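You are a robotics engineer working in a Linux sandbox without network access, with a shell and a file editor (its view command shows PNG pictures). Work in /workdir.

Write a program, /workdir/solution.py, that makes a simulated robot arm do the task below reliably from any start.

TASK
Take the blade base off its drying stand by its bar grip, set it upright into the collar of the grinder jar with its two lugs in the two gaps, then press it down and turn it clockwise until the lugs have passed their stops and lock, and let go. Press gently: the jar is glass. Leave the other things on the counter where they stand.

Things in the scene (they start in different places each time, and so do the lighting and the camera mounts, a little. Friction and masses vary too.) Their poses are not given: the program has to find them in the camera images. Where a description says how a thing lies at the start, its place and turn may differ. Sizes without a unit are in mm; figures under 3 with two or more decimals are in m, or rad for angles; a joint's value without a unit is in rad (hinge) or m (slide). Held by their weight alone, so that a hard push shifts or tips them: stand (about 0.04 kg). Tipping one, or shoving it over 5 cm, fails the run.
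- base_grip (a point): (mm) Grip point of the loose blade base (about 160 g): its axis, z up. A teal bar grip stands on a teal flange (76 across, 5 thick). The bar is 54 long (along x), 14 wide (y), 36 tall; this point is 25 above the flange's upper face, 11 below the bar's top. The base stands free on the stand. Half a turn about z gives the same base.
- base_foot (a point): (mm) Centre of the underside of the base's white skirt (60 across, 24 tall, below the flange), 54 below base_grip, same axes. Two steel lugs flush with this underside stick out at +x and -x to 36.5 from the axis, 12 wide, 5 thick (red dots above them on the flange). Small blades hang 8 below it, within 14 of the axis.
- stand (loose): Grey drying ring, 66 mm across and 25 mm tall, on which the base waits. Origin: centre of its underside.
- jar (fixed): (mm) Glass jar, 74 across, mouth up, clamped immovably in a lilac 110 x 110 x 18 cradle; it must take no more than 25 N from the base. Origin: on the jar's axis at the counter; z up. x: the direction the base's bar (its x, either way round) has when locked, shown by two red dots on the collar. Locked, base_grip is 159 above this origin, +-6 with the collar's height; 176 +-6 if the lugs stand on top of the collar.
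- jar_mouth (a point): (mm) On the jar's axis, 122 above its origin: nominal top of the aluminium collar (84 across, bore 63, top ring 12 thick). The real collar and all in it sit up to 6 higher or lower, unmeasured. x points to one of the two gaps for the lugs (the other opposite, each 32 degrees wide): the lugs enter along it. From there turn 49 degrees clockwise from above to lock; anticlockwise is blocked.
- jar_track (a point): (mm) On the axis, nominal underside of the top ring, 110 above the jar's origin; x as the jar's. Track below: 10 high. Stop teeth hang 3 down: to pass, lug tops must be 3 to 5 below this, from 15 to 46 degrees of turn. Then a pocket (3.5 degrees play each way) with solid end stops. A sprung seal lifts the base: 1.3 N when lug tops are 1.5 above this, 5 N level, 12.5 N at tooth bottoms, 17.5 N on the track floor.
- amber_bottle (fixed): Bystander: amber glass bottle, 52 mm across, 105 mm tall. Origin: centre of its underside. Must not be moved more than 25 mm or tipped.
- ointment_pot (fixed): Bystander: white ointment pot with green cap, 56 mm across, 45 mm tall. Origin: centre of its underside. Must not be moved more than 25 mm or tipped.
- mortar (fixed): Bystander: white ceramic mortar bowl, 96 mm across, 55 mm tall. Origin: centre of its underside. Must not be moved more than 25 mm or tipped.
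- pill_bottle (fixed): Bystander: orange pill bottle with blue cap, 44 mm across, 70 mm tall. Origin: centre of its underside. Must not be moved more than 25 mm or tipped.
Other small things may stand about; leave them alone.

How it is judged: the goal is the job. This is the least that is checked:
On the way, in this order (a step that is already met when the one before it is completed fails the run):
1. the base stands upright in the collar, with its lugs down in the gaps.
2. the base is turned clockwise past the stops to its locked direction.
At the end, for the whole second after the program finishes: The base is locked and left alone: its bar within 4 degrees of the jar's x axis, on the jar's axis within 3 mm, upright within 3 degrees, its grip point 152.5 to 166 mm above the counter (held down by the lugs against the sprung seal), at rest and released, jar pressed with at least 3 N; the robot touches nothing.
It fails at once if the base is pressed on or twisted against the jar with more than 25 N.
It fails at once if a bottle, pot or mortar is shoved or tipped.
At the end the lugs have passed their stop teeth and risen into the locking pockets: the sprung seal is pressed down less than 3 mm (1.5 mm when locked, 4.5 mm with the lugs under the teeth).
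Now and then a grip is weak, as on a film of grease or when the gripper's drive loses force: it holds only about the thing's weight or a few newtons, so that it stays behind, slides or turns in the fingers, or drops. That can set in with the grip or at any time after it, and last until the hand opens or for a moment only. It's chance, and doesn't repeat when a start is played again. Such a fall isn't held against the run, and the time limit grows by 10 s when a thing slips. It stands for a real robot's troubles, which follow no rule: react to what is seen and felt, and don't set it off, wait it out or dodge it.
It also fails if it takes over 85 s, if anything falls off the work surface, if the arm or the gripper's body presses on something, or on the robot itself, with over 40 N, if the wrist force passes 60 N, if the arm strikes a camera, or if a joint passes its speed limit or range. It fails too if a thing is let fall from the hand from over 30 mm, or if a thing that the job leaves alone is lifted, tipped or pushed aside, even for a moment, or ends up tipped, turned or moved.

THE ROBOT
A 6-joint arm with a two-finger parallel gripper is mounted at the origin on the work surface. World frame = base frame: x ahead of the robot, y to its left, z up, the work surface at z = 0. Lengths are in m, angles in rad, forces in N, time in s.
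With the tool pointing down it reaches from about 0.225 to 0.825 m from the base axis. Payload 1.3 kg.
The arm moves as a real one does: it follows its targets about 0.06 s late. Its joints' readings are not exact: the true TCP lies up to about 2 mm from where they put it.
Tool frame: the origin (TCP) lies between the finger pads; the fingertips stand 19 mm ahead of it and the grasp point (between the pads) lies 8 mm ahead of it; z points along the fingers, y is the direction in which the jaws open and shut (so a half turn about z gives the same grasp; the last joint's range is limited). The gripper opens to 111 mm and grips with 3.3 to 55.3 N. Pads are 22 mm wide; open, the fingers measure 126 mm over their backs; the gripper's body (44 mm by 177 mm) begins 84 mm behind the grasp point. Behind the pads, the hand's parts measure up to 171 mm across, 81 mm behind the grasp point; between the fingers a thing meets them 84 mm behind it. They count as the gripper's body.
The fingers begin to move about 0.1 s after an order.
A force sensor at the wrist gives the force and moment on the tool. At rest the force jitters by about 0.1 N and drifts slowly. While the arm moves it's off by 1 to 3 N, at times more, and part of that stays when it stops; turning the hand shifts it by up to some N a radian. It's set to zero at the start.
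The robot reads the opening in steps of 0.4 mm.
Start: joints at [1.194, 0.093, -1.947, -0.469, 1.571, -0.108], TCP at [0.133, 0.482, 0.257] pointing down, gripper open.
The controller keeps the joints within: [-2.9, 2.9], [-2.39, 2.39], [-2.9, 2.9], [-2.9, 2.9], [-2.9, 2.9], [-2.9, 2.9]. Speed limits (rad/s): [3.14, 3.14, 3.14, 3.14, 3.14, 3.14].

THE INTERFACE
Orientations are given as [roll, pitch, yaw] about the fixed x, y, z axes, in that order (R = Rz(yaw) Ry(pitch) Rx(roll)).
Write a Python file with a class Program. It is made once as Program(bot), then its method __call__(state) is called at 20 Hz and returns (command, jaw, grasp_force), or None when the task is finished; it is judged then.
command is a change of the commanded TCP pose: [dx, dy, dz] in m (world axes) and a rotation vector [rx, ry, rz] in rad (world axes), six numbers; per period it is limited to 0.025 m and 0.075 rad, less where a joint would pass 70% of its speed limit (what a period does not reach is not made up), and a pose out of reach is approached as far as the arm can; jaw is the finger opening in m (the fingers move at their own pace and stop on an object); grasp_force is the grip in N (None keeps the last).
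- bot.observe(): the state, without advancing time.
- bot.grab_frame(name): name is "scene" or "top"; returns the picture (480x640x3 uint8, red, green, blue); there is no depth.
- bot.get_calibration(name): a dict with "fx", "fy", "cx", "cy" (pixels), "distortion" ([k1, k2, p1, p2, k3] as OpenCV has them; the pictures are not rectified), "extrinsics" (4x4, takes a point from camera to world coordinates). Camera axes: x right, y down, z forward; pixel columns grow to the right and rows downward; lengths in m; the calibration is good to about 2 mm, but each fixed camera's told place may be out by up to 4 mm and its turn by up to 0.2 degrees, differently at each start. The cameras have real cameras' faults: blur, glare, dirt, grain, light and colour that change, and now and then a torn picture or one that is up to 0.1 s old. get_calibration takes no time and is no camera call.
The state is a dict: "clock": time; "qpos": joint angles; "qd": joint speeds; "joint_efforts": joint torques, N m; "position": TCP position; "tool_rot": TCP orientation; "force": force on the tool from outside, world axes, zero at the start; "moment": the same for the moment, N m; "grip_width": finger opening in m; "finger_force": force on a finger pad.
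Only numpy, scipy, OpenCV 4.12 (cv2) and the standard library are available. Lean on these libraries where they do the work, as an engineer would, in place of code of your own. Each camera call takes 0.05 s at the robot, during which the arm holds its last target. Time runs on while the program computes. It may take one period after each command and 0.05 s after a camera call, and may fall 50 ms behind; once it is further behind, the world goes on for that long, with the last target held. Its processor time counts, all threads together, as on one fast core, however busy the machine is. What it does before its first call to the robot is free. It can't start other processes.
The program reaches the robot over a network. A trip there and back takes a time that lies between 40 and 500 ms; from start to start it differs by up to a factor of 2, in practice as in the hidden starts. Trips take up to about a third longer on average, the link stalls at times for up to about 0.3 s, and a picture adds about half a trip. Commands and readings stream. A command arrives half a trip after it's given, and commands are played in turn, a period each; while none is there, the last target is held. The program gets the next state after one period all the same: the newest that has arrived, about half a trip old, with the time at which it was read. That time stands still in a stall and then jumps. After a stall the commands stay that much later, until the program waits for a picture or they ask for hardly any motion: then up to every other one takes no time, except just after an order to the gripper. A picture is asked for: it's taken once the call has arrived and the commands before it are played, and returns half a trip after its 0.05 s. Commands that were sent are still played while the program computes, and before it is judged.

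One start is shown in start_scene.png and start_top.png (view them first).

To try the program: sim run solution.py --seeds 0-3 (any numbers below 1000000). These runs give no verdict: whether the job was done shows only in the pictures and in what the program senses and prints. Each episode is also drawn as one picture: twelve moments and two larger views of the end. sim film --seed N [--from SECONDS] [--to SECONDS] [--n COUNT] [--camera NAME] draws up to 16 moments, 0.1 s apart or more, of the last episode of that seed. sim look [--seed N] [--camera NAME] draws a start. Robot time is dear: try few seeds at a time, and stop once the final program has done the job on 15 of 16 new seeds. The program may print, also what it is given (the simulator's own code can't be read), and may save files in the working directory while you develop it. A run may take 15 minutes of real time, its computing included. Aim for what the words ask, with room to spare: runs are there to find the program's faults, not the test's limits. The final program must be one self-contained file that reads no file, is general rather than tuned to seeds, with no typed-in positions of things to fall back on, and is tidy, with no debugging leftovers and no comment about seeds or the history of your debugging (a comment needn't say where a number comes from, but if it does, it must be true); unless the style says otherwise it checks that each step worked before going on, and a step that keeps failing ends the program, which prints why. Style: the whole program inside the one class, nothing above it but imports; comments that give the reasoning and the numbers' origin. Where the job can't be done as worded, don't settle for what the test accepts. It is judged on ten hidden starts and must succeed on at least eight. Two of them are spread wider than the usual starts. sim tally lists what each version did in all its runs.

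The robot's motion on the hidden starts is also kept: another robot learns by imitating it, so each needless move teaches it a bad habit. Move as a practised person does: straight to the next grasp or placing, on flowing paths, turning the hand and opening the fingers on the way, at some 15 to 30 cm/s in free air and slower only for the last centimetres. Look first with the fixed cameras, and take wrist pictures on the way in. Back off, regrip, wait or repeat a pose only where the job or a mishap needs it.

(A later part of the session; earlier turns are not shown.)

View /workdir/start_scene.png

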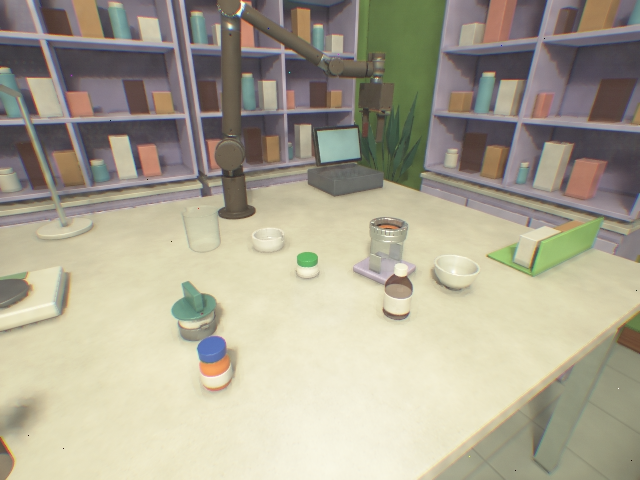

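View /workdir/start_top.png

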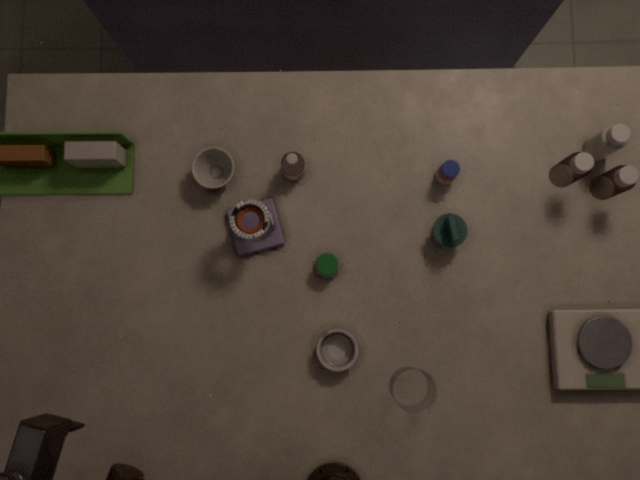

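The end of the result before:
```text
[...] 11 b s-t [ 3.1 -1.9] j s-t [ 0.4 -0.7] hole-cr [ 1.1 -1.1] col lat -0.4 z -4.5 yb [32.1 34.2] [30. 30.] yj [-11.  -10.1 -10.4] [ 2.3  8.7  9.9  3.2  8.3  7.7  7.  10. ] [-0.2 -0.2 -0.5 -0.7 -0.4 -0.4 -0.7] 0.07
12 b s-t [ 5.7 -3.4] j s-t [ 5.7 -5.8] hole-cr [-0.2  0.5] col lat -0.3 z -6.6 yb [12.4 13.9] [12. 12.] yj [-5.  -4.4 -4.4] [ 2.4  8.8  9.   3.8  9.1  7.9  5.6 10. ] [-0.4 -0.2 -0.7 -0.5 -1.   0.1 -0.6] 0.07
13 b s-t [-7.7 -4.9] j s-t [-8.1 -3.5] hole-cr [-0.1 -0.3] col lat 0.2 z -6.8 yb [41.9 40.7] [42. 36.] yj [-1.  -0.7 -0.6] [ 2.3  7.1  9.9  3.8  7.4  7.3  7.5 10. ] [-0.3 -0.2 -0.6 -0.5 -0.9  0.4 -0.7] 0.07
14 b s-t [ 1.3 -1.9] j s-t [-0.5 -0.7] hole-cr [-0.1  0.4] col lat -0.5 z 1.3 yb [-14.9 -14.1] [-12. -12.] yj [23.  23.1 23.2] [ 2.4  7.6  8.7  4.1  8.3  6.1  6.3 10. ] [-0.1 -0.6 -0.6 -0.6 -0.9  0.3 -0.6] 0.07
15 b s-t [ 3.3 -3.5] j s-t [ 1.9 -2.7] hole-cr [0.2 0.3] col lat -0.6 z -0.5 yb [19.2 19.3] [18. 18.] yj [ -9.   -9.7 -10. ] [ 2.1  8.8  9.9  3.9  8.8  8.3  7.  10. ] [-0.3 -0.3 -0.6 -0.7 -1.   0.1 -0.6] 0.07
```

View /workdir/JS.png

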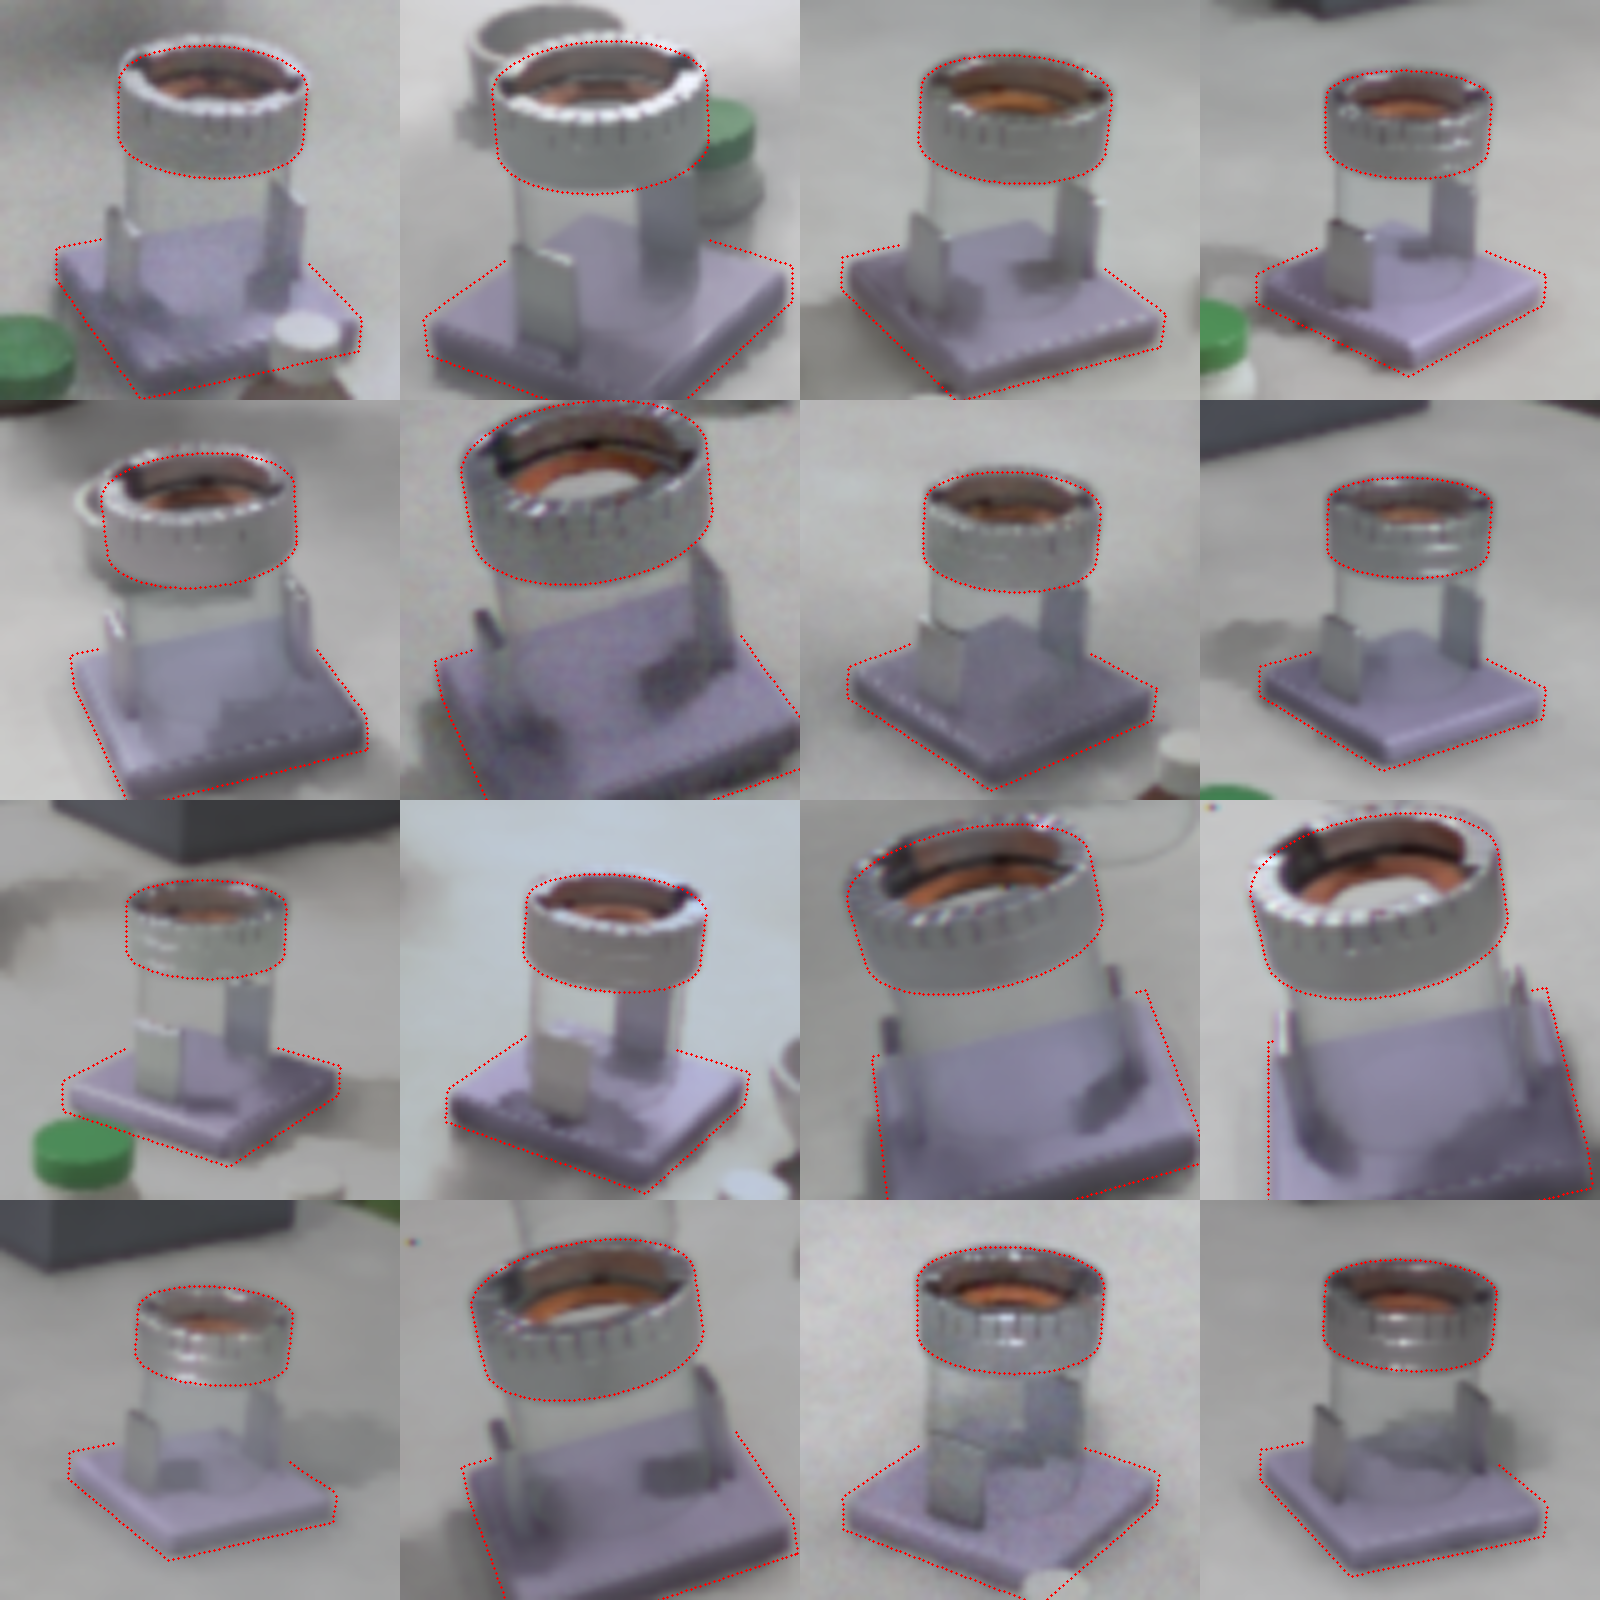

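```bash
cd /workdir; cat > exp1_body.py <<'E'
import pickle
class Program(V):
    def __init__(s,bot):
        s.bot=bot; s.cal={c:bot.get_calibration(c) for c in('top','scene')}
        s.log=[];s.pics=[];s.tag='';s.jaw=.045;s.F=40
        s.cmd=np.array([.133,.482,.257,1.302]);s.g=s.main()
    def __call__(s,st):
        s.st=st
        try: d=next(s.g)
        except StopIteration:
            pickle.dump((s.cal,s.log,s.pics),open('data/exp1.pkl','wb'));return None
        s.cmd=s.cmd+d;s.log.append((s.tag,s.cmd.copy(),st))
        return [*d[:3],0,0,d[3]],s.jaw,s.F
    def pic(s,c):
        r=s.bot.grab_frame(c);s.pics.append((s.tag,c,r,s.bot.observe()));return s.prep(c,r)
    def go(s,to,T,w=0):
        a=s.cmd.copy();n=int(T*20)
        for k in range(1,n+1):
            u=k/n;yield a+(np.array(to)-a)*(u**3*(10-15*u+6*u*u))-s.cmd
        for k in range(int(w*20)): yield np.zeros(4)
    def main(s):
        o=s.find(s.pic('top'),s.pic('scene'));yw=lambda T:np.arctan2(T[1,0],T[0,0])
        b=o['bt'][:2,3];yb=yw(o['bs']);j=o['H'][:2,3];yj=yw(o['jt'])+np.radians(49);print(b,yb,j,yj,o['C'][2,3])
        s.tag='app';yield from s.go([*b,.2,yb],3,0)
        s.tag='app2';yield from s.go([*b,.115,yb],1,1.)
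        e=s.cmd[:3]-s.st['position'];print('sag',e,s.st['tool_rot'])
        s.tag='down';yield from s.go([*(np.r_[b,.078]+e),yb],1,.6)
        s.pic('scene')
        s.tag='close';s.jaw=0;yield from s.go(s.cmd,1.2)
        s.pic('scene');s.pic('top')
        s.tag='lift';yield from s.go(s.cmd+[0,0,.13,0],1.2,.6)
        s.pic('scene');s.pic('top')
        s.tag='carry';yield from s.go([*j,s.cmd[2],yj],2,1)
        e=s.cmd[:3]-s.st['position'];print('sag',e,s.st['tool_rot'])
        s.tag='hover';yield from s.go([*(np.r_[j,.192]+e),yj],.6,.6)
        s.pic('scene');s.pic('top')
        s.tag='side';yield from s.go(s.cmd+[.007,0,0,0],.4,.6)
        s.tag='touch';f0=s.st['force'][2]
        while s.st['force'][2]-f0<8 and s.cmd[2]>.15: yield np.array([0,0,-.0003,0])
        s.tag='hold';yield from s.go(s.cmd,.7)
        s.pic('scene')
        s.tag='slide'
        for k in range(50):
            yield np.array([-.0003,0,0,0])
        yield from s.go(s.cmd,.5)
E
cat vis.py exp1_body.py > exp1.py; sim run exp1.py --seeds 3
cat > show.py <<'E'
import pickle,sys,numpy as np
np.set_printoptions(precision=1,suppress=True,linewidth=220,floatmode='fixed')
cal,log,pics=pickle.load(open(sys.argv[1],'rb'))[:3];n=int(sys.argv[2])
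for i,(t,c,s) in enumerate(log):
    if i%n or (len(sys.argv)>3 and t not in sys.argv[3:]):continue
    r=np.degrees(s['tool_rot']);r[0]=r[0]%360-180
    print(i,t,'%.2f'%s['clock'],np.r_[c[:3]*1e3,np.degrees(c[3])],s['position']*1e3,r,'F',s['force'],'M',(s['moment']*1e3).astype(int),'%.1f %.0f'%(s['grip_width']*1e3,s['finger_force']))
E
python3 show.py data/exp1.pkl 3
```

```text
seed 3: ran (25.73 s, 0.07 s of it while the program computed)
  peaks (forces smoothed over 0.04 s; joint_speed as a share of its limit): {'wrist_N': 11.84, 'joint_speed': 0.43}
  printed:
    [ 0.56853336 -0.21152925] 0.3255194593877024 [0.45582155 0.15413102] 1.0629027721226856 -0.003736157798054566
    sag [ 0.00171129 -0.00264772 -0.00062464] [-3.14134570e+00 -2.02086575e-05  3.25594954e-01]
    sag [ 0.00175393 -0.00273588 -0.00079978] [-3.14114790e+00 -9.49117706e-04  1.06301810e+00]
seed 3 drawn, picture: /workdir/pics/film_19_3.png
1 run
0 app 0.00 [133.0 482.0 257.0  74.6] [131.2 478.5 247.5] [ 0.3  1.5 74.6] F [0.0 0.0 0.0] M [-10   1   7] 111.2 0
3 app 0.59 [134.2 480.1 256.8  74.4] [131.1 478.7 247.7] [ 0.3  1.5 74.6] F [-0.4  0.4  0.3] M [ 5 16  4] 111.2 0
6 app 0.73 [138.8 472.8 256.2  73.9] [131.1 478.7 247.6] [ 0.3  1.5 74.6] F [-0.2  0.2 -0.5] M [ 1 14 -4] 103.4 0
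9 app 0.89 [148.5 457.4 255.0  72.6] [132.6 477.6 252.3] [ 0.3  0.7 74.5] F [-0.2  1.1 -0.9] M [ 1 20 -4] 79.5 0
12 app 1.04 [164.1 432.4 252.9  70.6] [140.7 466.1 254.1] [ 0.1  0.3 73.5] F [-0.4  0.8 -2.1] M [-27   6   0] 55.6 0
15 app 1.19 [186.1 397.5 250.1  67.8] [154.8 445.3 253.9] [ 0.1  0.1 71.7] F [-0.1 -0.9 -1.6] M [-8 26 -3] 45.5 0
18 app 1.33 [213.9 353.1 246.4  64.2] [172.9 416.9 251.9] [ 0.1  0.1 69.4] F [-0.2 -0.4  0.1] M [-1 32 19] 45.2 0
21 app 1.48 [246.9 300.6 242.1  60.0] [196.3 379.9 249.2] [ 0.1  0.0 66.4] F [ 1.3  0.4 -1.0] M [ 3 42  1] 45.2 0
24 app 1.62 [284.0 241.6 237.2  55.2] [226.5 332.1 245.5] [ 0.1 -0.0 62.6] F [-1.4 -0.5  0.1] M [  2  29 -19] 45.2 0
27 app 1.79 [323.6 178.5 232.1  50.1] [265.5 270.3 240.7] [ 0.0 -0.1 57.6] F [ 0.9 -1.7 -0.2] M [-14  21   5] 45.2 0
30 app 1.93 [364.4 113.6 226.7  44.9] [301.8 212.6 236.1] [ 0.0 -0.1 52.9] F [ 0.4 -2.7 -1.0] M [-17  12   0] 45.2 0
33 app 2.09 [404.6  49.6 221.5  39.7] [343.3 145.2 232.4] [-0.3 -0.3 47.4] F [-0.2 -0.4  1.2] M [ -7 -22   7] 45.2 0
36 app 2.23 [442.6 -11.1 216.5  34.8] [377.3  85.0 224.0] [-0.0  0.2 42.5] F [ 1.1 -1.5  0.1] M [-17  11  19] 45.2 0
39 app 2.39 [477.1 -66.0 212.0  30.4] [418.6  19.7 219.1] [-0.0  0.2 37.1] F [-2.2 -0.4  2.3] M [-36  13  -9] 45.2 0
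42 app 2.54 [ 506.8 -113.2  208.1   26.6] [452.8 -38.7 214.8] [ 0.0  0.2 32.2] F [-2.5 -1.3  0.2] M [ -6 105   0] 45.2 0
45 app 2.68 [ 530.8 -151.4  204.9   23.5] [482.8 -88.5 211.1] [-0.3  0.4 28.3] F [ 0.8 -0.4 -2.8] M [-28  12   4] 45.2 0
48 app 2.84 [ 548.5 -179.7  202.6   21.2] [ 511.8 -135.3  208.2] [-0.5  0.4 24.6] F [ 1.3 -0.7 -0.3] M [-14  -1   1] 45.2 0
51 app 2.99 [ 560.2 -198.2  201.1   19.7] [ 532.4 -169.0  205.4] [-0.5  0.4 22.0] F [-0.4 -0.9 -1.5] M [-34   0   6] 45.2 0
54 app 3.14 [ 566.3 -208.0  200.3   18.9] [ 547.0 -192.7  203.4] [-0.5  0.4 20.1] F [-0.9 -0.6 -0.7] M [-43   5 -13] 45.2 0
57 app 3.28 [ 568.4 -211.3  200.0   18.7] [ 556.4 -205.8  202.3] [-0.4  0.3 19.0] F [ 0.8 -1.0 -1.2] M [-55  23  -8] 45.2 0
60 app2 3.43 [ 568.5 -211.5  199.9   18.7] [ 563.1 -210.2  201.4] [-0.2  0.2 18.6] F [-0.8 -0.7 -0.7] M [-26  31  -5] 45.2 0
63 app2 3.58 [ 568.5 -211.5  195.1   18.7] [ 565.6 -210.2  200.9] [-0.0 -0.0 18.5] F [-0.3 -0.4 -0.9] M [-21  11   2] 45.2 0
66 app2 3.73 [ 568.5 -211.5  180.0   18.7] [ 565.9 -210.2  199.7] [ 0.1  0.0 18.5] F [-0.2 -0.5 -0.4] M [-38  31  -2] 45.2 0
69 app2 3.89 [ 568.5 -211.5  157.5   18.7] [ 569.3 -211.8  194.1] [-0.4 -0.4 18.5] F [-0.1 -0.4  0.2] M [-69  -3 -11] 45.2 0
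72 app2 4.04 [ 568.5 -211.5  135.0   18.7] [ 568.3 -210.8  172.6] [-0.1 -0.2 18.6] F [ 0.5 -1.1 -0.8] M [-33  21  -2] 45.2 0
75 app2 4.19 [ 568.5 -211.5  119.9   18.7] [ 568.2 -210.7  148.7] [-0.1 -0.1 18.6] F [ 0.7  0.1 -1.9] M [-17  12   1] 45.2 0
78 app2 4.33 [ 568.5 -211.5  115.1   18.7] [ 567.9 -210.6  129.4] [-0.0 -0.1 18.6] F [-0.4 -1.8 -2.2] M [-29  14  -6] 45.2 0
81 app2 4.49 [ 568.5 -211.5  115.0   18.7] [ 567.3 -210.3  117.7] [ 0.0 -0.0 18.6] F [-0.3 -0.2 -1.0] M [-35  34   1] 45.2 0
84 app2 4.64 [ 568.5 -211.5  115.0   18.7] [ 567.4 -209.6  116.4] [-0.1 -0.1 18.6] F [-0.4 -0.3 -0.7] M [-36  13  -5] 45.2 0
87 app2 4.79 [ 568.5 -211.5  115.0   18.7] [ 567.1 -209.1  116.0] [-0.0 -0.0 18.7] F [-0.3 -0.4 -0.9] M [-32   9  -5] 45.2 0
90 app2 4.94 [ 568.5 -211.5  115.0   18.7] [ 567.0 -209.0  115.8] [-0.0 -0.0 18.7] F [-0.4 -0.4 -0.9] M [-28  14  -1] 45.2 0
93 app2 5.08 [ 568.5 -211.5  115.0   18.7] [ 566.9 -208.9  115.7] [ 0.0 -0.0 18.7] F [-0.2 -0.5 -0.9] M [-14   6   2] 45.2 0
96 app2 5.24 [ 568.5 -211.5  115.0   18.7] [ 566.8 -208.9  115.6] [ 0.0 -0.0 18.7] F [-0.2 -0.4 -0.9] M [-4 15  1] 45.2 0
99 app2 5.38 [ 568.5 -211.5  115.0   18.7] [ 566.8 -208.9  115.6] [ 0.0 -0.0 18.7] F [-0.2 -0.4 -1.0] M [-23  29   5] 45.2 0
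102 down 5.54 [ 568.6 -211.6  114.0   18.7] [ 566.8 -208.9  115.6] [ 0.0 -0.0 18.7] F [-0.2 -0.4 -1.0] M [-36  21   1] 45.2 0
105 down 5.69 [ 568.8 -212.0  108.9   18.7] [ 566.9 -208.9  115.6] [-0.0 -0.0 18.7] F [-0.3 -0.3 -0.9] M [-25  20  -1] 45.2 0
108 down 5.84 [ 569.2 -212.6   99.7   18.7] [ 567.3 -209.2  113.5] [-0.1 -0.1 18.7] F [-0.5 -0.8 -0.8] M [-32  22  -9] 45.2 0
111 down 5.98 [ 569.7 -213.3   89.3   18.7] [ 567.5 -209.3  106.3] [-0.0 -0.0 18.7] F [-0.4 -0.3 -0.8] M [-11  28   8] 45.2 0
114 down 6.14 [ 570.1 -213.9   81.3   18.7] [ 568.0 -209.5   95.2] [ 0.0  0.0 18.7] F [-0.3 -1.2 -0.9] M [-27  33   8] 45.2 0
117 down 6.29 [ 570.2 -214.2   77.7   18.7] [ 568.4 -209.7   85.4] [ 0.0  0.0 18.8] F [-0.4 -0.1 -0.9] M [-17   8  -2] 45.2 0
120 down 6.44 [ 570.2 -214.2   77.4   18.7] [ 568.8 -209.9   79.4] [ 0.0  0.0 18.8] F [-0.1 -0.5 -1.3] M [-28   4 -15] 45.2 0
123 down 6.58 [ 570.2 -214.2   77.4   18.7] [ 568.9 -210.7   78.1] [ 0.0 -0.0 18.7] F [-0.2 -0.2 -0.6] M [-21  10  -9] 45.2 0
126 down 6.73 [ 570.2 -214.2   77.4   18.7] [ 568.7 -211.3   78.1] [ 0.0 -0.0 18.7] F [-0.0 -0.2 -0.7] M [-29  17  -5] 45.2 0
129 down 6.88 [ 570.2 -214.2   77.4   18.7] [ 568.6 -211.6   78.1] [ 0.0 -0.0 18.7] F [-0.2 -0.4 -0.9] M [-37  26   6] 45.2 0
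132 close 7.04 [ 570.2 -214.2   77.4   18.7] [ 568.5 -211.7   78.1] [-0.0 -0.0 18.6] F [-0.3 -0.5 -0.8] M [-19  22  -6] 45.2 0
135 close 7.42 [ 570.2 -214.2   77.4   18.7] [ 568.5 -211.8   78.1] [-0.0 -0.0 18.6] F [-0.3 -0.4 -0.9] M [-31  27  -1] 45.2 0
138 close 7.58 [ 570.2 -214.2   77.4   18.7] [ 568.5 -211.8   78.1] [-0.0 -0.0 18.6] F [-0.2 -0.5 -0.9] M [-31  28   5] 44.8 0
141 close 7.72 [ 570.2 -214.2   77.4   18.7] [ 568.5 -211.8   78.1] [-0.0 -0.0 18.6] F [-0.3 -0.6 -0.8] M [-31   5   0] 27.8 0
144 close 7.88 [ 570.2 -214.2   77.4   18.7] [ 569.1 -210.4   78.1] [ 0.2 -0.2 18.7] F [-0.2 -0.6 -1.0] M [ 1 55 -4] 13.9 40
147 close 8.01 [ 570.2 -214.2   77.4   18.7] [ 569.1 -210.4   78.1] [ 0.2 -0.2 18.7] F [ 0.1 -0.4 -1.2] M [ 68 -65   1] 13.9 40
150 close 8.18 [ 570.2 -214.2   77.4   18.7] [ 569.1 -210.3   78.1] [ 0.1 -0.1 18.7] F [ 0.1 -0.7 -1.2] M [ 13 -37   0] 13.9 40
153 close 8.32 [ 570.2 -214.2   77.4   18.7] [ 569.1 -210.3   78.1] [ 0.1 -0.1 18.7] F [ 0.0 -0.7 -1.1] M [ 11 -64 -21] 13.9 40
156 lift 8.47 [ 570.2 -214.2   77.5   18.7] [ 569.1 -210.3   78.1] [ 0.1 -0.1 18.7] F [ 0.1 -0.7 -1.1] M [  0 -48 -18] 13.9 40
159 lift 9.10 [ 570.2 -214.2   82.0   18.7] [ 569.1 -210.3   78.1] [ 0.1 -0.1 18.7] F [ 0.2 -0.5 -1.2] M [ 32 -51  -9] 13.9 40
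162 lift 9.26 [ 570.2 -214.2   97.2   18.7] [ 569.1 -210.3   78.1] [ 0.1 -0.0 18.7] F [ 0.4 -0.6 -0.5] M [ -27 -178  -10] 13.9 40
165 lift 9.41 [ 570.2 -214.2  122.4   18.7] [ 563.2 -209.1   80.5] [ 0.8  1.0 18.5] F [-1.1 -0.8 -4.0] M [ -3  51 -23] 13.9 40
168 lift 9.55 [ 570.2 -214.2  152.5   18.7] [ 564.1 -210.2  102.1] [ 0.5  0.8 18.4] F [-0.3 -1.4 -1.5] M [-26  26   0] 13.9 40
171 lift 9.71 [ 570.2 -214.2  180.1   18.7] [ 564.5 -210.2  129.6] [ 0.6  0.7 18.4] F [-0.3 -1.0 -2.7] M [-46 -61 -11] 13.9 40
174 lift 9.85 [ 570.2 -214.2  199.0   18.7] [ 564.9 -210.3  157.6] [ 0.6  0.6 18.4] F [ 0.4 -1.8 -1.9] M [-30  -4  -7] 13.9 40
177 lift 10.01 [ 570.2 -214.2  206.7   18.7] [ 565.5 -210.5  183.9] [ 0.5  0.6 18.4] F [-0.2 -0.6 -2.9] M [-35   0  13] 13.9 40
180 lift 10.15 [ 570.2 -214.2  207.4   18.7] [ 565.9 -210.8  198.0] [ 0.4  0.5 18.5] F [-0.4 -0.5 -2.8] M [-28   9  -2] 13.9 40
183 lift 10.30 [ 570.2 -214.2  207.4   18.7] [ 567.2 -211.4  205.0] [ 0.2  0.3 18.6] F [-0.3 -1.1 -2.2] M [-49  20  -9] 13.9 40
186 lift 10.45 [ 570.2 -214.2  207.4   18.7] [ 567.5 -211.5  206.0] [ 0.1  0.2 18.6] F [-0.7 -0.6 -3.1] M [-14  34  10] 13.9 40
189 lift 10.60 [ 570.2 -214.2  207.4   18.7] [ 568.0 -211.6  207.2] [ 0.1  0.1 18.6] F [-0.3 -0.5 -2.8] M [-19  19  -1] 13.9 40
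192 carry 10.76 [ 570.2 -214.1  207.4   18.7] [ 568.2 -211.7  207.7] [ 0.0  0.0 18.6] F [-0.2 -0.5 -3.1] M [-7 15 -2] 13.9 40
195 carry 11.38 [ 569.3 -211.0  207.4   19.0] [ 568.4 -211.7  208.0] [ 0.0  0.0 18.6] F [-0.3 -0.4 -2.9] M [-25  24 -17] 13.9 40
198 carry 11.53 [ 565.6 -199.3  207.4   20.4] [ 568.2 -211.7  208.4] [ 0.0  0.0 18.7] F [-0.6 -0.3 -3.3] M [-28  39 -12] 13.9 40
201 carry 11.67 [ 558.4 -176.1  207.4   23.0] [ 566.6 -210.8  212.1] [-0.7  0.1 19.2] F [ 0.4 -1.3 -2.5] M [-60 -12  16] 13.9 40
204 carry 11.82 [ 547.6 -141.4  207.4   27.0] [ 560.6 -190.8  209.6] [-0.4  0.2 21.3] F [-0.0 -0.9 -4.2] M [-84  17  10] 13.9 40
207 carry 11.97 [533.9 -97.3 207.4  32.1] [ 551.9 -160.9  209.5] [-0.3  0.2 24.7] F [-0.0 -0.2 -4.1] M [-61  20 -12] 13.9 40
210 carry 12.12 [518.4 -47.3 207.4  37.8] [ 540.0 -121.0  209.8] [-0.3  0.1 29.2] F [ 0.8 -0.4 -1.4] M [-67   6  -2] 13.9 40
213 carry 12.28 [502.4   4.3 207.4  43.7] [524.7 -70.6 210.1] [-0.4  0.1 35.0] F [-1.7  0.1 -0.5] M [-47  23  12] 13.9 40
216 carry 12.43 [487.3  52.8 207.4  49.3] [508.9 -18.9 210.3] [-0.4  0.1 40.9] F [-0.4 -0.1 -3.5] M [-8 32 -5] 13.9 40
219 carry 12.58 [474.5  94.1 207.4  54.0] [493.4  33.5 210.5] [-0.1 -0.2 46.7] F [-0.4  0.1 -4.0] M [-17  30   0] 13.9 40
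222 carry 12.73 [464.9 125.1 207.4  57.6] [478.4  84.1 210.6] [ 0.1 -0.5 52.5] F [ 1.0  2.4 -3.2] M [ 6 20  8] 13.9 40
225 carry 12.88 [458.9 144.3 207.4  59.8] [467.0 118.3 210.6] [-0.2 -0.2 56.6] F [ 0.8 -0.0 -3.1] M [-27  40   4] 13.9 40
228 carry 12.99 [456.3 152.7 207.4  60.7] [460.4 139.3 210.6] [ 0.1 -0.5 58.9] F [ 0.1  0.8 -2.4] M [-7 45  8] 13.9 40
231 carry 13.18 [455.8 154.1 207.4  60.9] [454.8 155.7 210.4] [-0.0 -0.3 60.8] F [-0.1 -0.0 -3.0] M [-31  43  -2] 13.9 40
234 carry 13.33 [455.8 154.1 207.4  60.9] [453.8 158.0 210.2] [-0.1 -0.2 61.1] F [-0.5 -0.4 -2.5] M [-13  33 -14] 13.9 40
237 carry 13.47 [455.8 154.1 207.4  60.9] [453.8 157.5 210.1] [-0.2 -0.1 61.0] F [ 0.0 -0.4 -2.9] M [-42  30   3] 13.9 40
240 carry 13.63 [455.8 154.1 207.4  60.9] [453.8 157.5 210.0] [-0.2 -0.1 61.0] F [-0.0 -0.2 -3.0] M [-34  20  -9] 13.9 40
243 carry 13.77 [455.8 154.1 207.4  60.9] [453.9 157.6 209.8] [-0.2 -0.1 61.0] F [-0.3 -0.6 -2.3] M [-8  2 -7] 13.9 40
246 carry 13.93 [455.8 154.1 207.4  60.9] [453.8 157.5 208.7] [-0.0 -0.1 61.0] F [-0.3 -0.2 -2.7] M [-23  31   5] 13.9 40
249 carry 14.08 [455.8 154.1 207.4  60.9] [454.0 157.1 208.3] [ 0.0 -0.1 60.9] F [-0.5 -0.0 -2.6] M [-23  22  16] 13.9 40
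252 hover 14.23 [455.8 154.1 207.3  60.9] [454.1 156.9 208.2] [ 0.0 -0.1 60.9] F [-0.1 -0.1 -2.8] M [-31  15  -4] 13.9 40
255 hover 14.38 [456.2 153.6 204.0  60.9] [454.1 156.8 208.1] [ 0.0 -0.1 60.9] F [-0.1 -0.0 -2.7] M [-27  14  -5] 13.9 40
258 hover 14.53 [457.0 152.3 196.8  60.9] [454.4 156.7 207.5] [-0.0 -0.1 60.9] F [-0.2  0.4 -2.5] M [-40  26   8] 13.9 40
261 hover 14.68 [457.5 151.5 191.8  60.9] [454.8 155.6 201.4] [ 0.0 -0.0 60.8] F [-0.5 -0.3 -2.6] M [-38  20   0] 13.9 40
264 hover 14.82 [457.6 151.4 191.2  60.9] [455.2 154.3 194.4] [ 0.1  0.0 60.9] F [-0.4 -0.6 -2.8] M [-38  27 -21] 13.9 40
267 hover 14.98 [457.6 151.4 191.2  60.9] [455.7 153.8 191.7] [ 0.0  0.0 60.9] F [-0.2 -0.3 -2.9] M [-21   8  -1] 13.9 40
270 hover 15.13 [457.6 151.4 191.2  60.9] [455.8 153.9 191.7] [ 0.0  0.0 60.9] F [-0.3 -0.3 -2.8] M [-38  32   7] 13.9 40
273 hover 15.28 [457.6 151.4 191.2  60.9] [455.8 153.9 191.8] [ 0.0 -0.0 60.9] F [-0.4 -0.4 -2.8] M [-18  32 -11] 13.9 40
276 side 15.43 [457.7 151.4 191.2  60.9] [455.8 153.8 191.8] [ 0.0  0.0 60.9] F [-0.2 -0.4 -2.8] M [-30  30 -11] 13.9 40
279 side 16.02 [461.1 151.4 191.2  60.9] [455.8 153.8 191.8] [ 0.0  0.0 60.9] F [ 0.0 -0.5 -2.7] M [-15  25   5] 13.9 40
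282 side 16.18 [464.5 151.4 191.2  60.9] [456.0 153.9 190.9] [ 0.1  0.1 60.9] F [ 0.3 -0.5 -2.6] M [ 0 -4 -6] 13.9 40
285 side 16.31 [464.6 151.4 191.2  60.9] [458.9 153.5 189.4] [ 0.2  0.2 60.9] F [ 0.1 -0.6 -2.2] M [-28   1   5] 13.9 40
288 side 16.48 [464.6 151.4 191.2  60.9] [461.9 153.7 191.0] [ 0.1  0.1 60.9] F [-0.3 -0.4 -2.7] M [-26  22  -4] 13.9 40
291 side 16.62 [464.6 151.4 191.2  60.9] [462.4 153.8 191.5] [ 0.0  0.0 60.9] F [-0.3 -0.2 -2.7] M [-23  12   7] 13.9 40
294 side 16.77 [464.6 151.4 191.2  60.9] [462.6 153.8 191.7] [-0.0  0.0 60.9] F [-0.3 -0.4 -2.9] M [-13  12  26] 13.9 40
297 touch 16.93 [464.6 151.4 190.6  60.9] [462.8 153.8 191.9] [-0.0  0.0 60.9] F [-0.4 -0.1 -2.8] M [-24  27   8] 13.9 40
300 touch 17.07 [464.6 151.4 189.7  60.9] [462.8 153.8 191.9] [-0.0  0.0 60.9] F [-0.5 -0.3 -2.7] M [-33  37  10] 13.9 40
303 touch 17.23 [464.6 151.4 188.8  60.9] [462.8 153.9 190.9] [ 0.1  0.1 60.9] F [ 0.0 -0.1 -2.7] M [-4  6 13] 13.9 40
306 touch 17.37 [464.6 151.4 187.9  60.9] [463.6 154.0 190.8] [-0.0 -0.0 60.9] F [-0.1 -0.4 -2.7] M [-13  16  -2] 13.9 40
309 touch 17.52 [464.6 151.4 187.0  60.9] [464.4 154.2 190.7] [-0.1 -0.1 60.9] F [-0.2  0.0 -3.0] M [-34  43  15] 13.9 40
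312 touch 17.68 [464.6 151.4 186.1  60.9] [464.6 154.2 190.0] [-0.2 -0.2 60.9] F [ 0.1 -0.5 -2.3] M [-28  20  17] 13.9 40
315 touch 17.82 [464.6 151.4 185.2  60.9] [463.6 154.1 188.0] [-0.1 -0.1 60.9] F [-0.1  0.1 -2.6] M [-34  23  15] 13.9 40
318 touch 17.98 [464.6 151.4 184.3  60.9] [463.1 154.0 186.6] [-0.0 -0.0 60.9] F [ 0.1 -0.0 -2.6] M [-18   8  -1] 13.9 40
321 touch 18.12 [464.6 151.4 183.4  60.9] [463.0 153.9 185.6] [-0.0 -0.0 60.9] F [-0.2 -0.3 -2.6] M [-20   0   0] 13.9 40
324 touch 18.27 [464.6 151.4 182.5  60.9] [462.9 153.9 184.6] [-0.0 -0.0 60.9] F [ 0.2 -0.3 -2.5] M [-28  22  11] 13.9 40
327 touch 18.42 [464.6 151.4 181.6  60.9] [462.8 153.9 183.7] [-0.0  0.0 60.9] F [-0.0 -0.4 -2.5] M [-17   0 -17] 13.9 40
330 touch 18.57 [464.6 151.4 180.7  60.9] [462.8 153.9 182.8] [-0.0  0.0 60.9] F [ 0.3 -0.4 -2.7] M [-47  11   9] 13.9 40
333 touch 18.72 [464.6 151.4 179.8  60.9] [462.8 153.9 181.9] [-0.0  0.0 60.9] F [ 0.0 -0.3 -2.8] M [-28  32  -2] 13.9 40
336 touch 18.88 [464.6 151.4 178.9  60.9] [462.8 153.9 181.0] [-0.0  0.0 60.9] F [ 0.1  0.0 -2.7] M [-3 29 -7] 13.9 40
339 touch 19.02 [464.6 151.4 178.0  60.9] [462.8 153.9 180.1] [-0.0  0.0 60.9] F [ 0.1 -0.3 -2.6] M [-9 32  2] 13.9 40
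342 touch 19.18 [464.6 151.4 177.1  60.9] [462.8 153.9 179.2] [-0.0  0.0 60.9] F [-0.0 -0.4 -2.6] M [-19  19  -3] 13.9 40
345 touch 19.32 [464.6 151.4 176.2  60.9] [462.8 153.9 178.3] [-0.0  0.0 60.9] F [-0.0 -0.4 -2.5] M [-37  16  -8] 13.9 40
348 touch 19.48 [464.6 151.4 175.3  60.9] [462.8 153.9 177.4] [-0.0  0.0 60.9] F [ 0.0 -0.4 -2.6] M [-28  28  -2] 13.9 40
351 touch 19.62 [464.6 151.4 174.4  60.9] [462.8 153.9 176.5] [-0.0  0.0 60.9] F [-0.1 -0.4 -2.6] M [-37  11  -8] 13.9 40
354 touch 19.77 [464.6 151.4 173.5  60.9] [462.8 153.9 175.6] [-0.0  0.0 60.9] F [ 0.1 -0.6 -2.3] M [-25  25  -2] 13.9 40
357 touch 19.92 [464.6 151.4 172.6  60.9] [462.8 153.9 174.7] [-0.0  0.0 60.9] F [-0.3 -0.3 -2.3] M [-30  18   5] 13.9 40
360 touch 20.07 [464.6 151.4 171.7  60.9] [463.4 154.1 174.6] [-0.1 -0.1 60.9] F [-0.3 -0.1 -0.8] M [-6 50  7] 13.9 40
363 touch 20.23 [464.6 151.4 170.8  60.9] [464.0 154.2 174.5] [-0.2 -0.2 61.0] F [-0.9 -0.3  1.6] M [ 15 136  13] 13.9 40
366 hold 20.38 [464.6 151.4 170.2  60.9] [464.5 154.4 174.4] [-0.3 -0.3 61.1] F [-1.9 -0.4  5.0] M [-53 317   5] 13.9 40
369 hold 20.52 [464.6 151.4 170.2  60.9] [465.1 154.5 174.4] [-0.4 -0.4 61.2] F [-2.0 -0.4  7.3] M [-90 440   5] 13.9 40
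372 hold 20.66 [464.6 151.4 170.2  60.9] [465.2 154.5 174.4] [-0.4 -0.4 61.2] F [-2.1 -0.5  7.1] M [-97 445   0] 13.9 40
375 hold 20.81 [464.6 151.4 170.2  60.9] [465.2 154.5 174.4] [-0.4 -0.4 61.2] F [-2.0 -0.4  7.1] M [-103  450   11] 13.9 40
378 hold 20.98 [464.6 151.4 170.2  60.9] [465.2 154.5 174.4] [-0.4 -0.4 61.2] F [-2.0 -0.4  7.2] M [-117  457    2] 13.9 40
381 slide 21.35 [464.0 151.4 170.2  60.9] [465.2 154.5 174.4] [-0.4 -0.4 61.2] F [-2.1 -0.4  7.1] M [-104  467    1] 13.9 40
384 slide 21.51 [463.1 151.4 170.2  60.9] [465.2 154.5 174.4] [-0.4 -0.4 61.2] F [-1.9 -0.3  7.7] M [-108  427    8] 13.9 40
387 slide 21.66 [462.2 151.4 170.2  60.9] [465.1 154.5 174.4] [-0.5 -0.4 61.2] F [-1.7 -0.2  8.7] M [-83 345 -14] 13.9 40
390 slide 21.80 [461.3 151.4 170.2  60.9] [465.1 154.5 174.4] [-0.5 -0.5 61.2] F [-1.2 -0.1  9.8] M [-90 294   5] 13.9 40
393 slide 21.96 [460.4 151.4 170.2  60.9] [465.0 154.5 174.3] [-0.6 -0.5 61.2] F [-0.9  0.3 11.0] M [-69 208  14] 13.9 40
396 slide 22.10 [459.5 151.4 170.2  60.9] [464.9 154.5 174.4] [-0.6 -0.6 61.2] F [ 0.8  0.9 10.1] M [   9 -155   18] 13.9 40
399 slide 22.26 [458.6 151.4 170.2  60.9] [464.4 154.2 174.4] [-0.7 -0.6 61.2] F [1.5 1.2 9.9] M [  42 -304    1] 13.9 40
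402 slide 22.39 [457.7 151.4 170.2  60.9] [463.7 153.9 174.4] [-0.7 -0.5 61.2] F [1.5 1.2 9.6] M [  46 -348    8] 13.9 40
405 slide 22.55 [456.8 151.4 170.2  60.9] [462.9 153.4 174.4] [-0.8 -0.5 61.2] F [1.9 0.8 9.7] M [  51 -373    2] 13.9 40
408 slide 22.71 [455.9 151.4 170.2  60.9] [462.1 153.0 174.3] [-0.8 -0.4 61.1] F [1.9 0.8 9.6] M [  52 -401   10] 13.9 40
411 slide 22.86 [455.0 151.4 170.2  60.9] [461.3 152.7 174.3] [-0.9 -0.4 61.1] F [2.0 0.8 9.0] M [  41 -430   18] 13.9 40
414 slide 23.00 [454.1 151.4 170.2  60.9] [460.6 152.4 174.3] [-0.9 -0.4 61.1] F [2.3 0.7 8.9] M [  54 -446    6] 13.9 40
417 slide 23.16 [453.2 151.4 170.2  60.9] [459.7 152.0 174.3] [-0.9 -0.4 61.1] F [2.3 0.7 8.9] M [  42 -452    6] 13.9 40
420 slide 23.30 [452.3 151.4 170.2  60.9] [459.0 151.7 174.3] [-0.9 -0.3 61.2] F [2.6 0.9 8.7] M [  58 -465    1] 13.9 40
423 slide 23.44 [451.4 151.4 170.2  60.9] [458.2 151.5 174.3] [-1.0 -0.3 61.3] F [2.4 0.9 8.6] M [  63 -482   -4] 13.9 40
426 slide 23.61 [450.5 151.4 170.2  60.9] [457.3 151.2 174.3] [-1.0 -0.3 61.4] F [2.3 0.7 8.5] M [  79 -497   24] 13.9 40
429 slide 23.76 [449.6 151.4 170.2  60.9] [456.5 150.9 174.2] [-1.0 -0.2 61.3] F [2.4 0.9 8.6] M [  67 -502   39] 13.9 40
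432 slide 23.91 [449.6 151.4 170.2  60.9] [455.6 150.6 174.2] [-1.1 -0.2 61.3] F [2.2 1.2 8.6] M [  80 -527   34] 13.9 40
435 slide 24.05 [449.6 151.4 170.2  60.9] [455.3 150.6 174.2] [-1.1 -0.2 61.4] F [2.6 1.0 7.9] M [  96 -626   40] 13.9 40
438 slide 24.21 [449.6 151.4 170.2  60.9] [455.3 150.6 174.2] [-1.1 -0.2 61.4] F [2.6 1.1 7.9] M [  93 -622   41] 13.9 40
```

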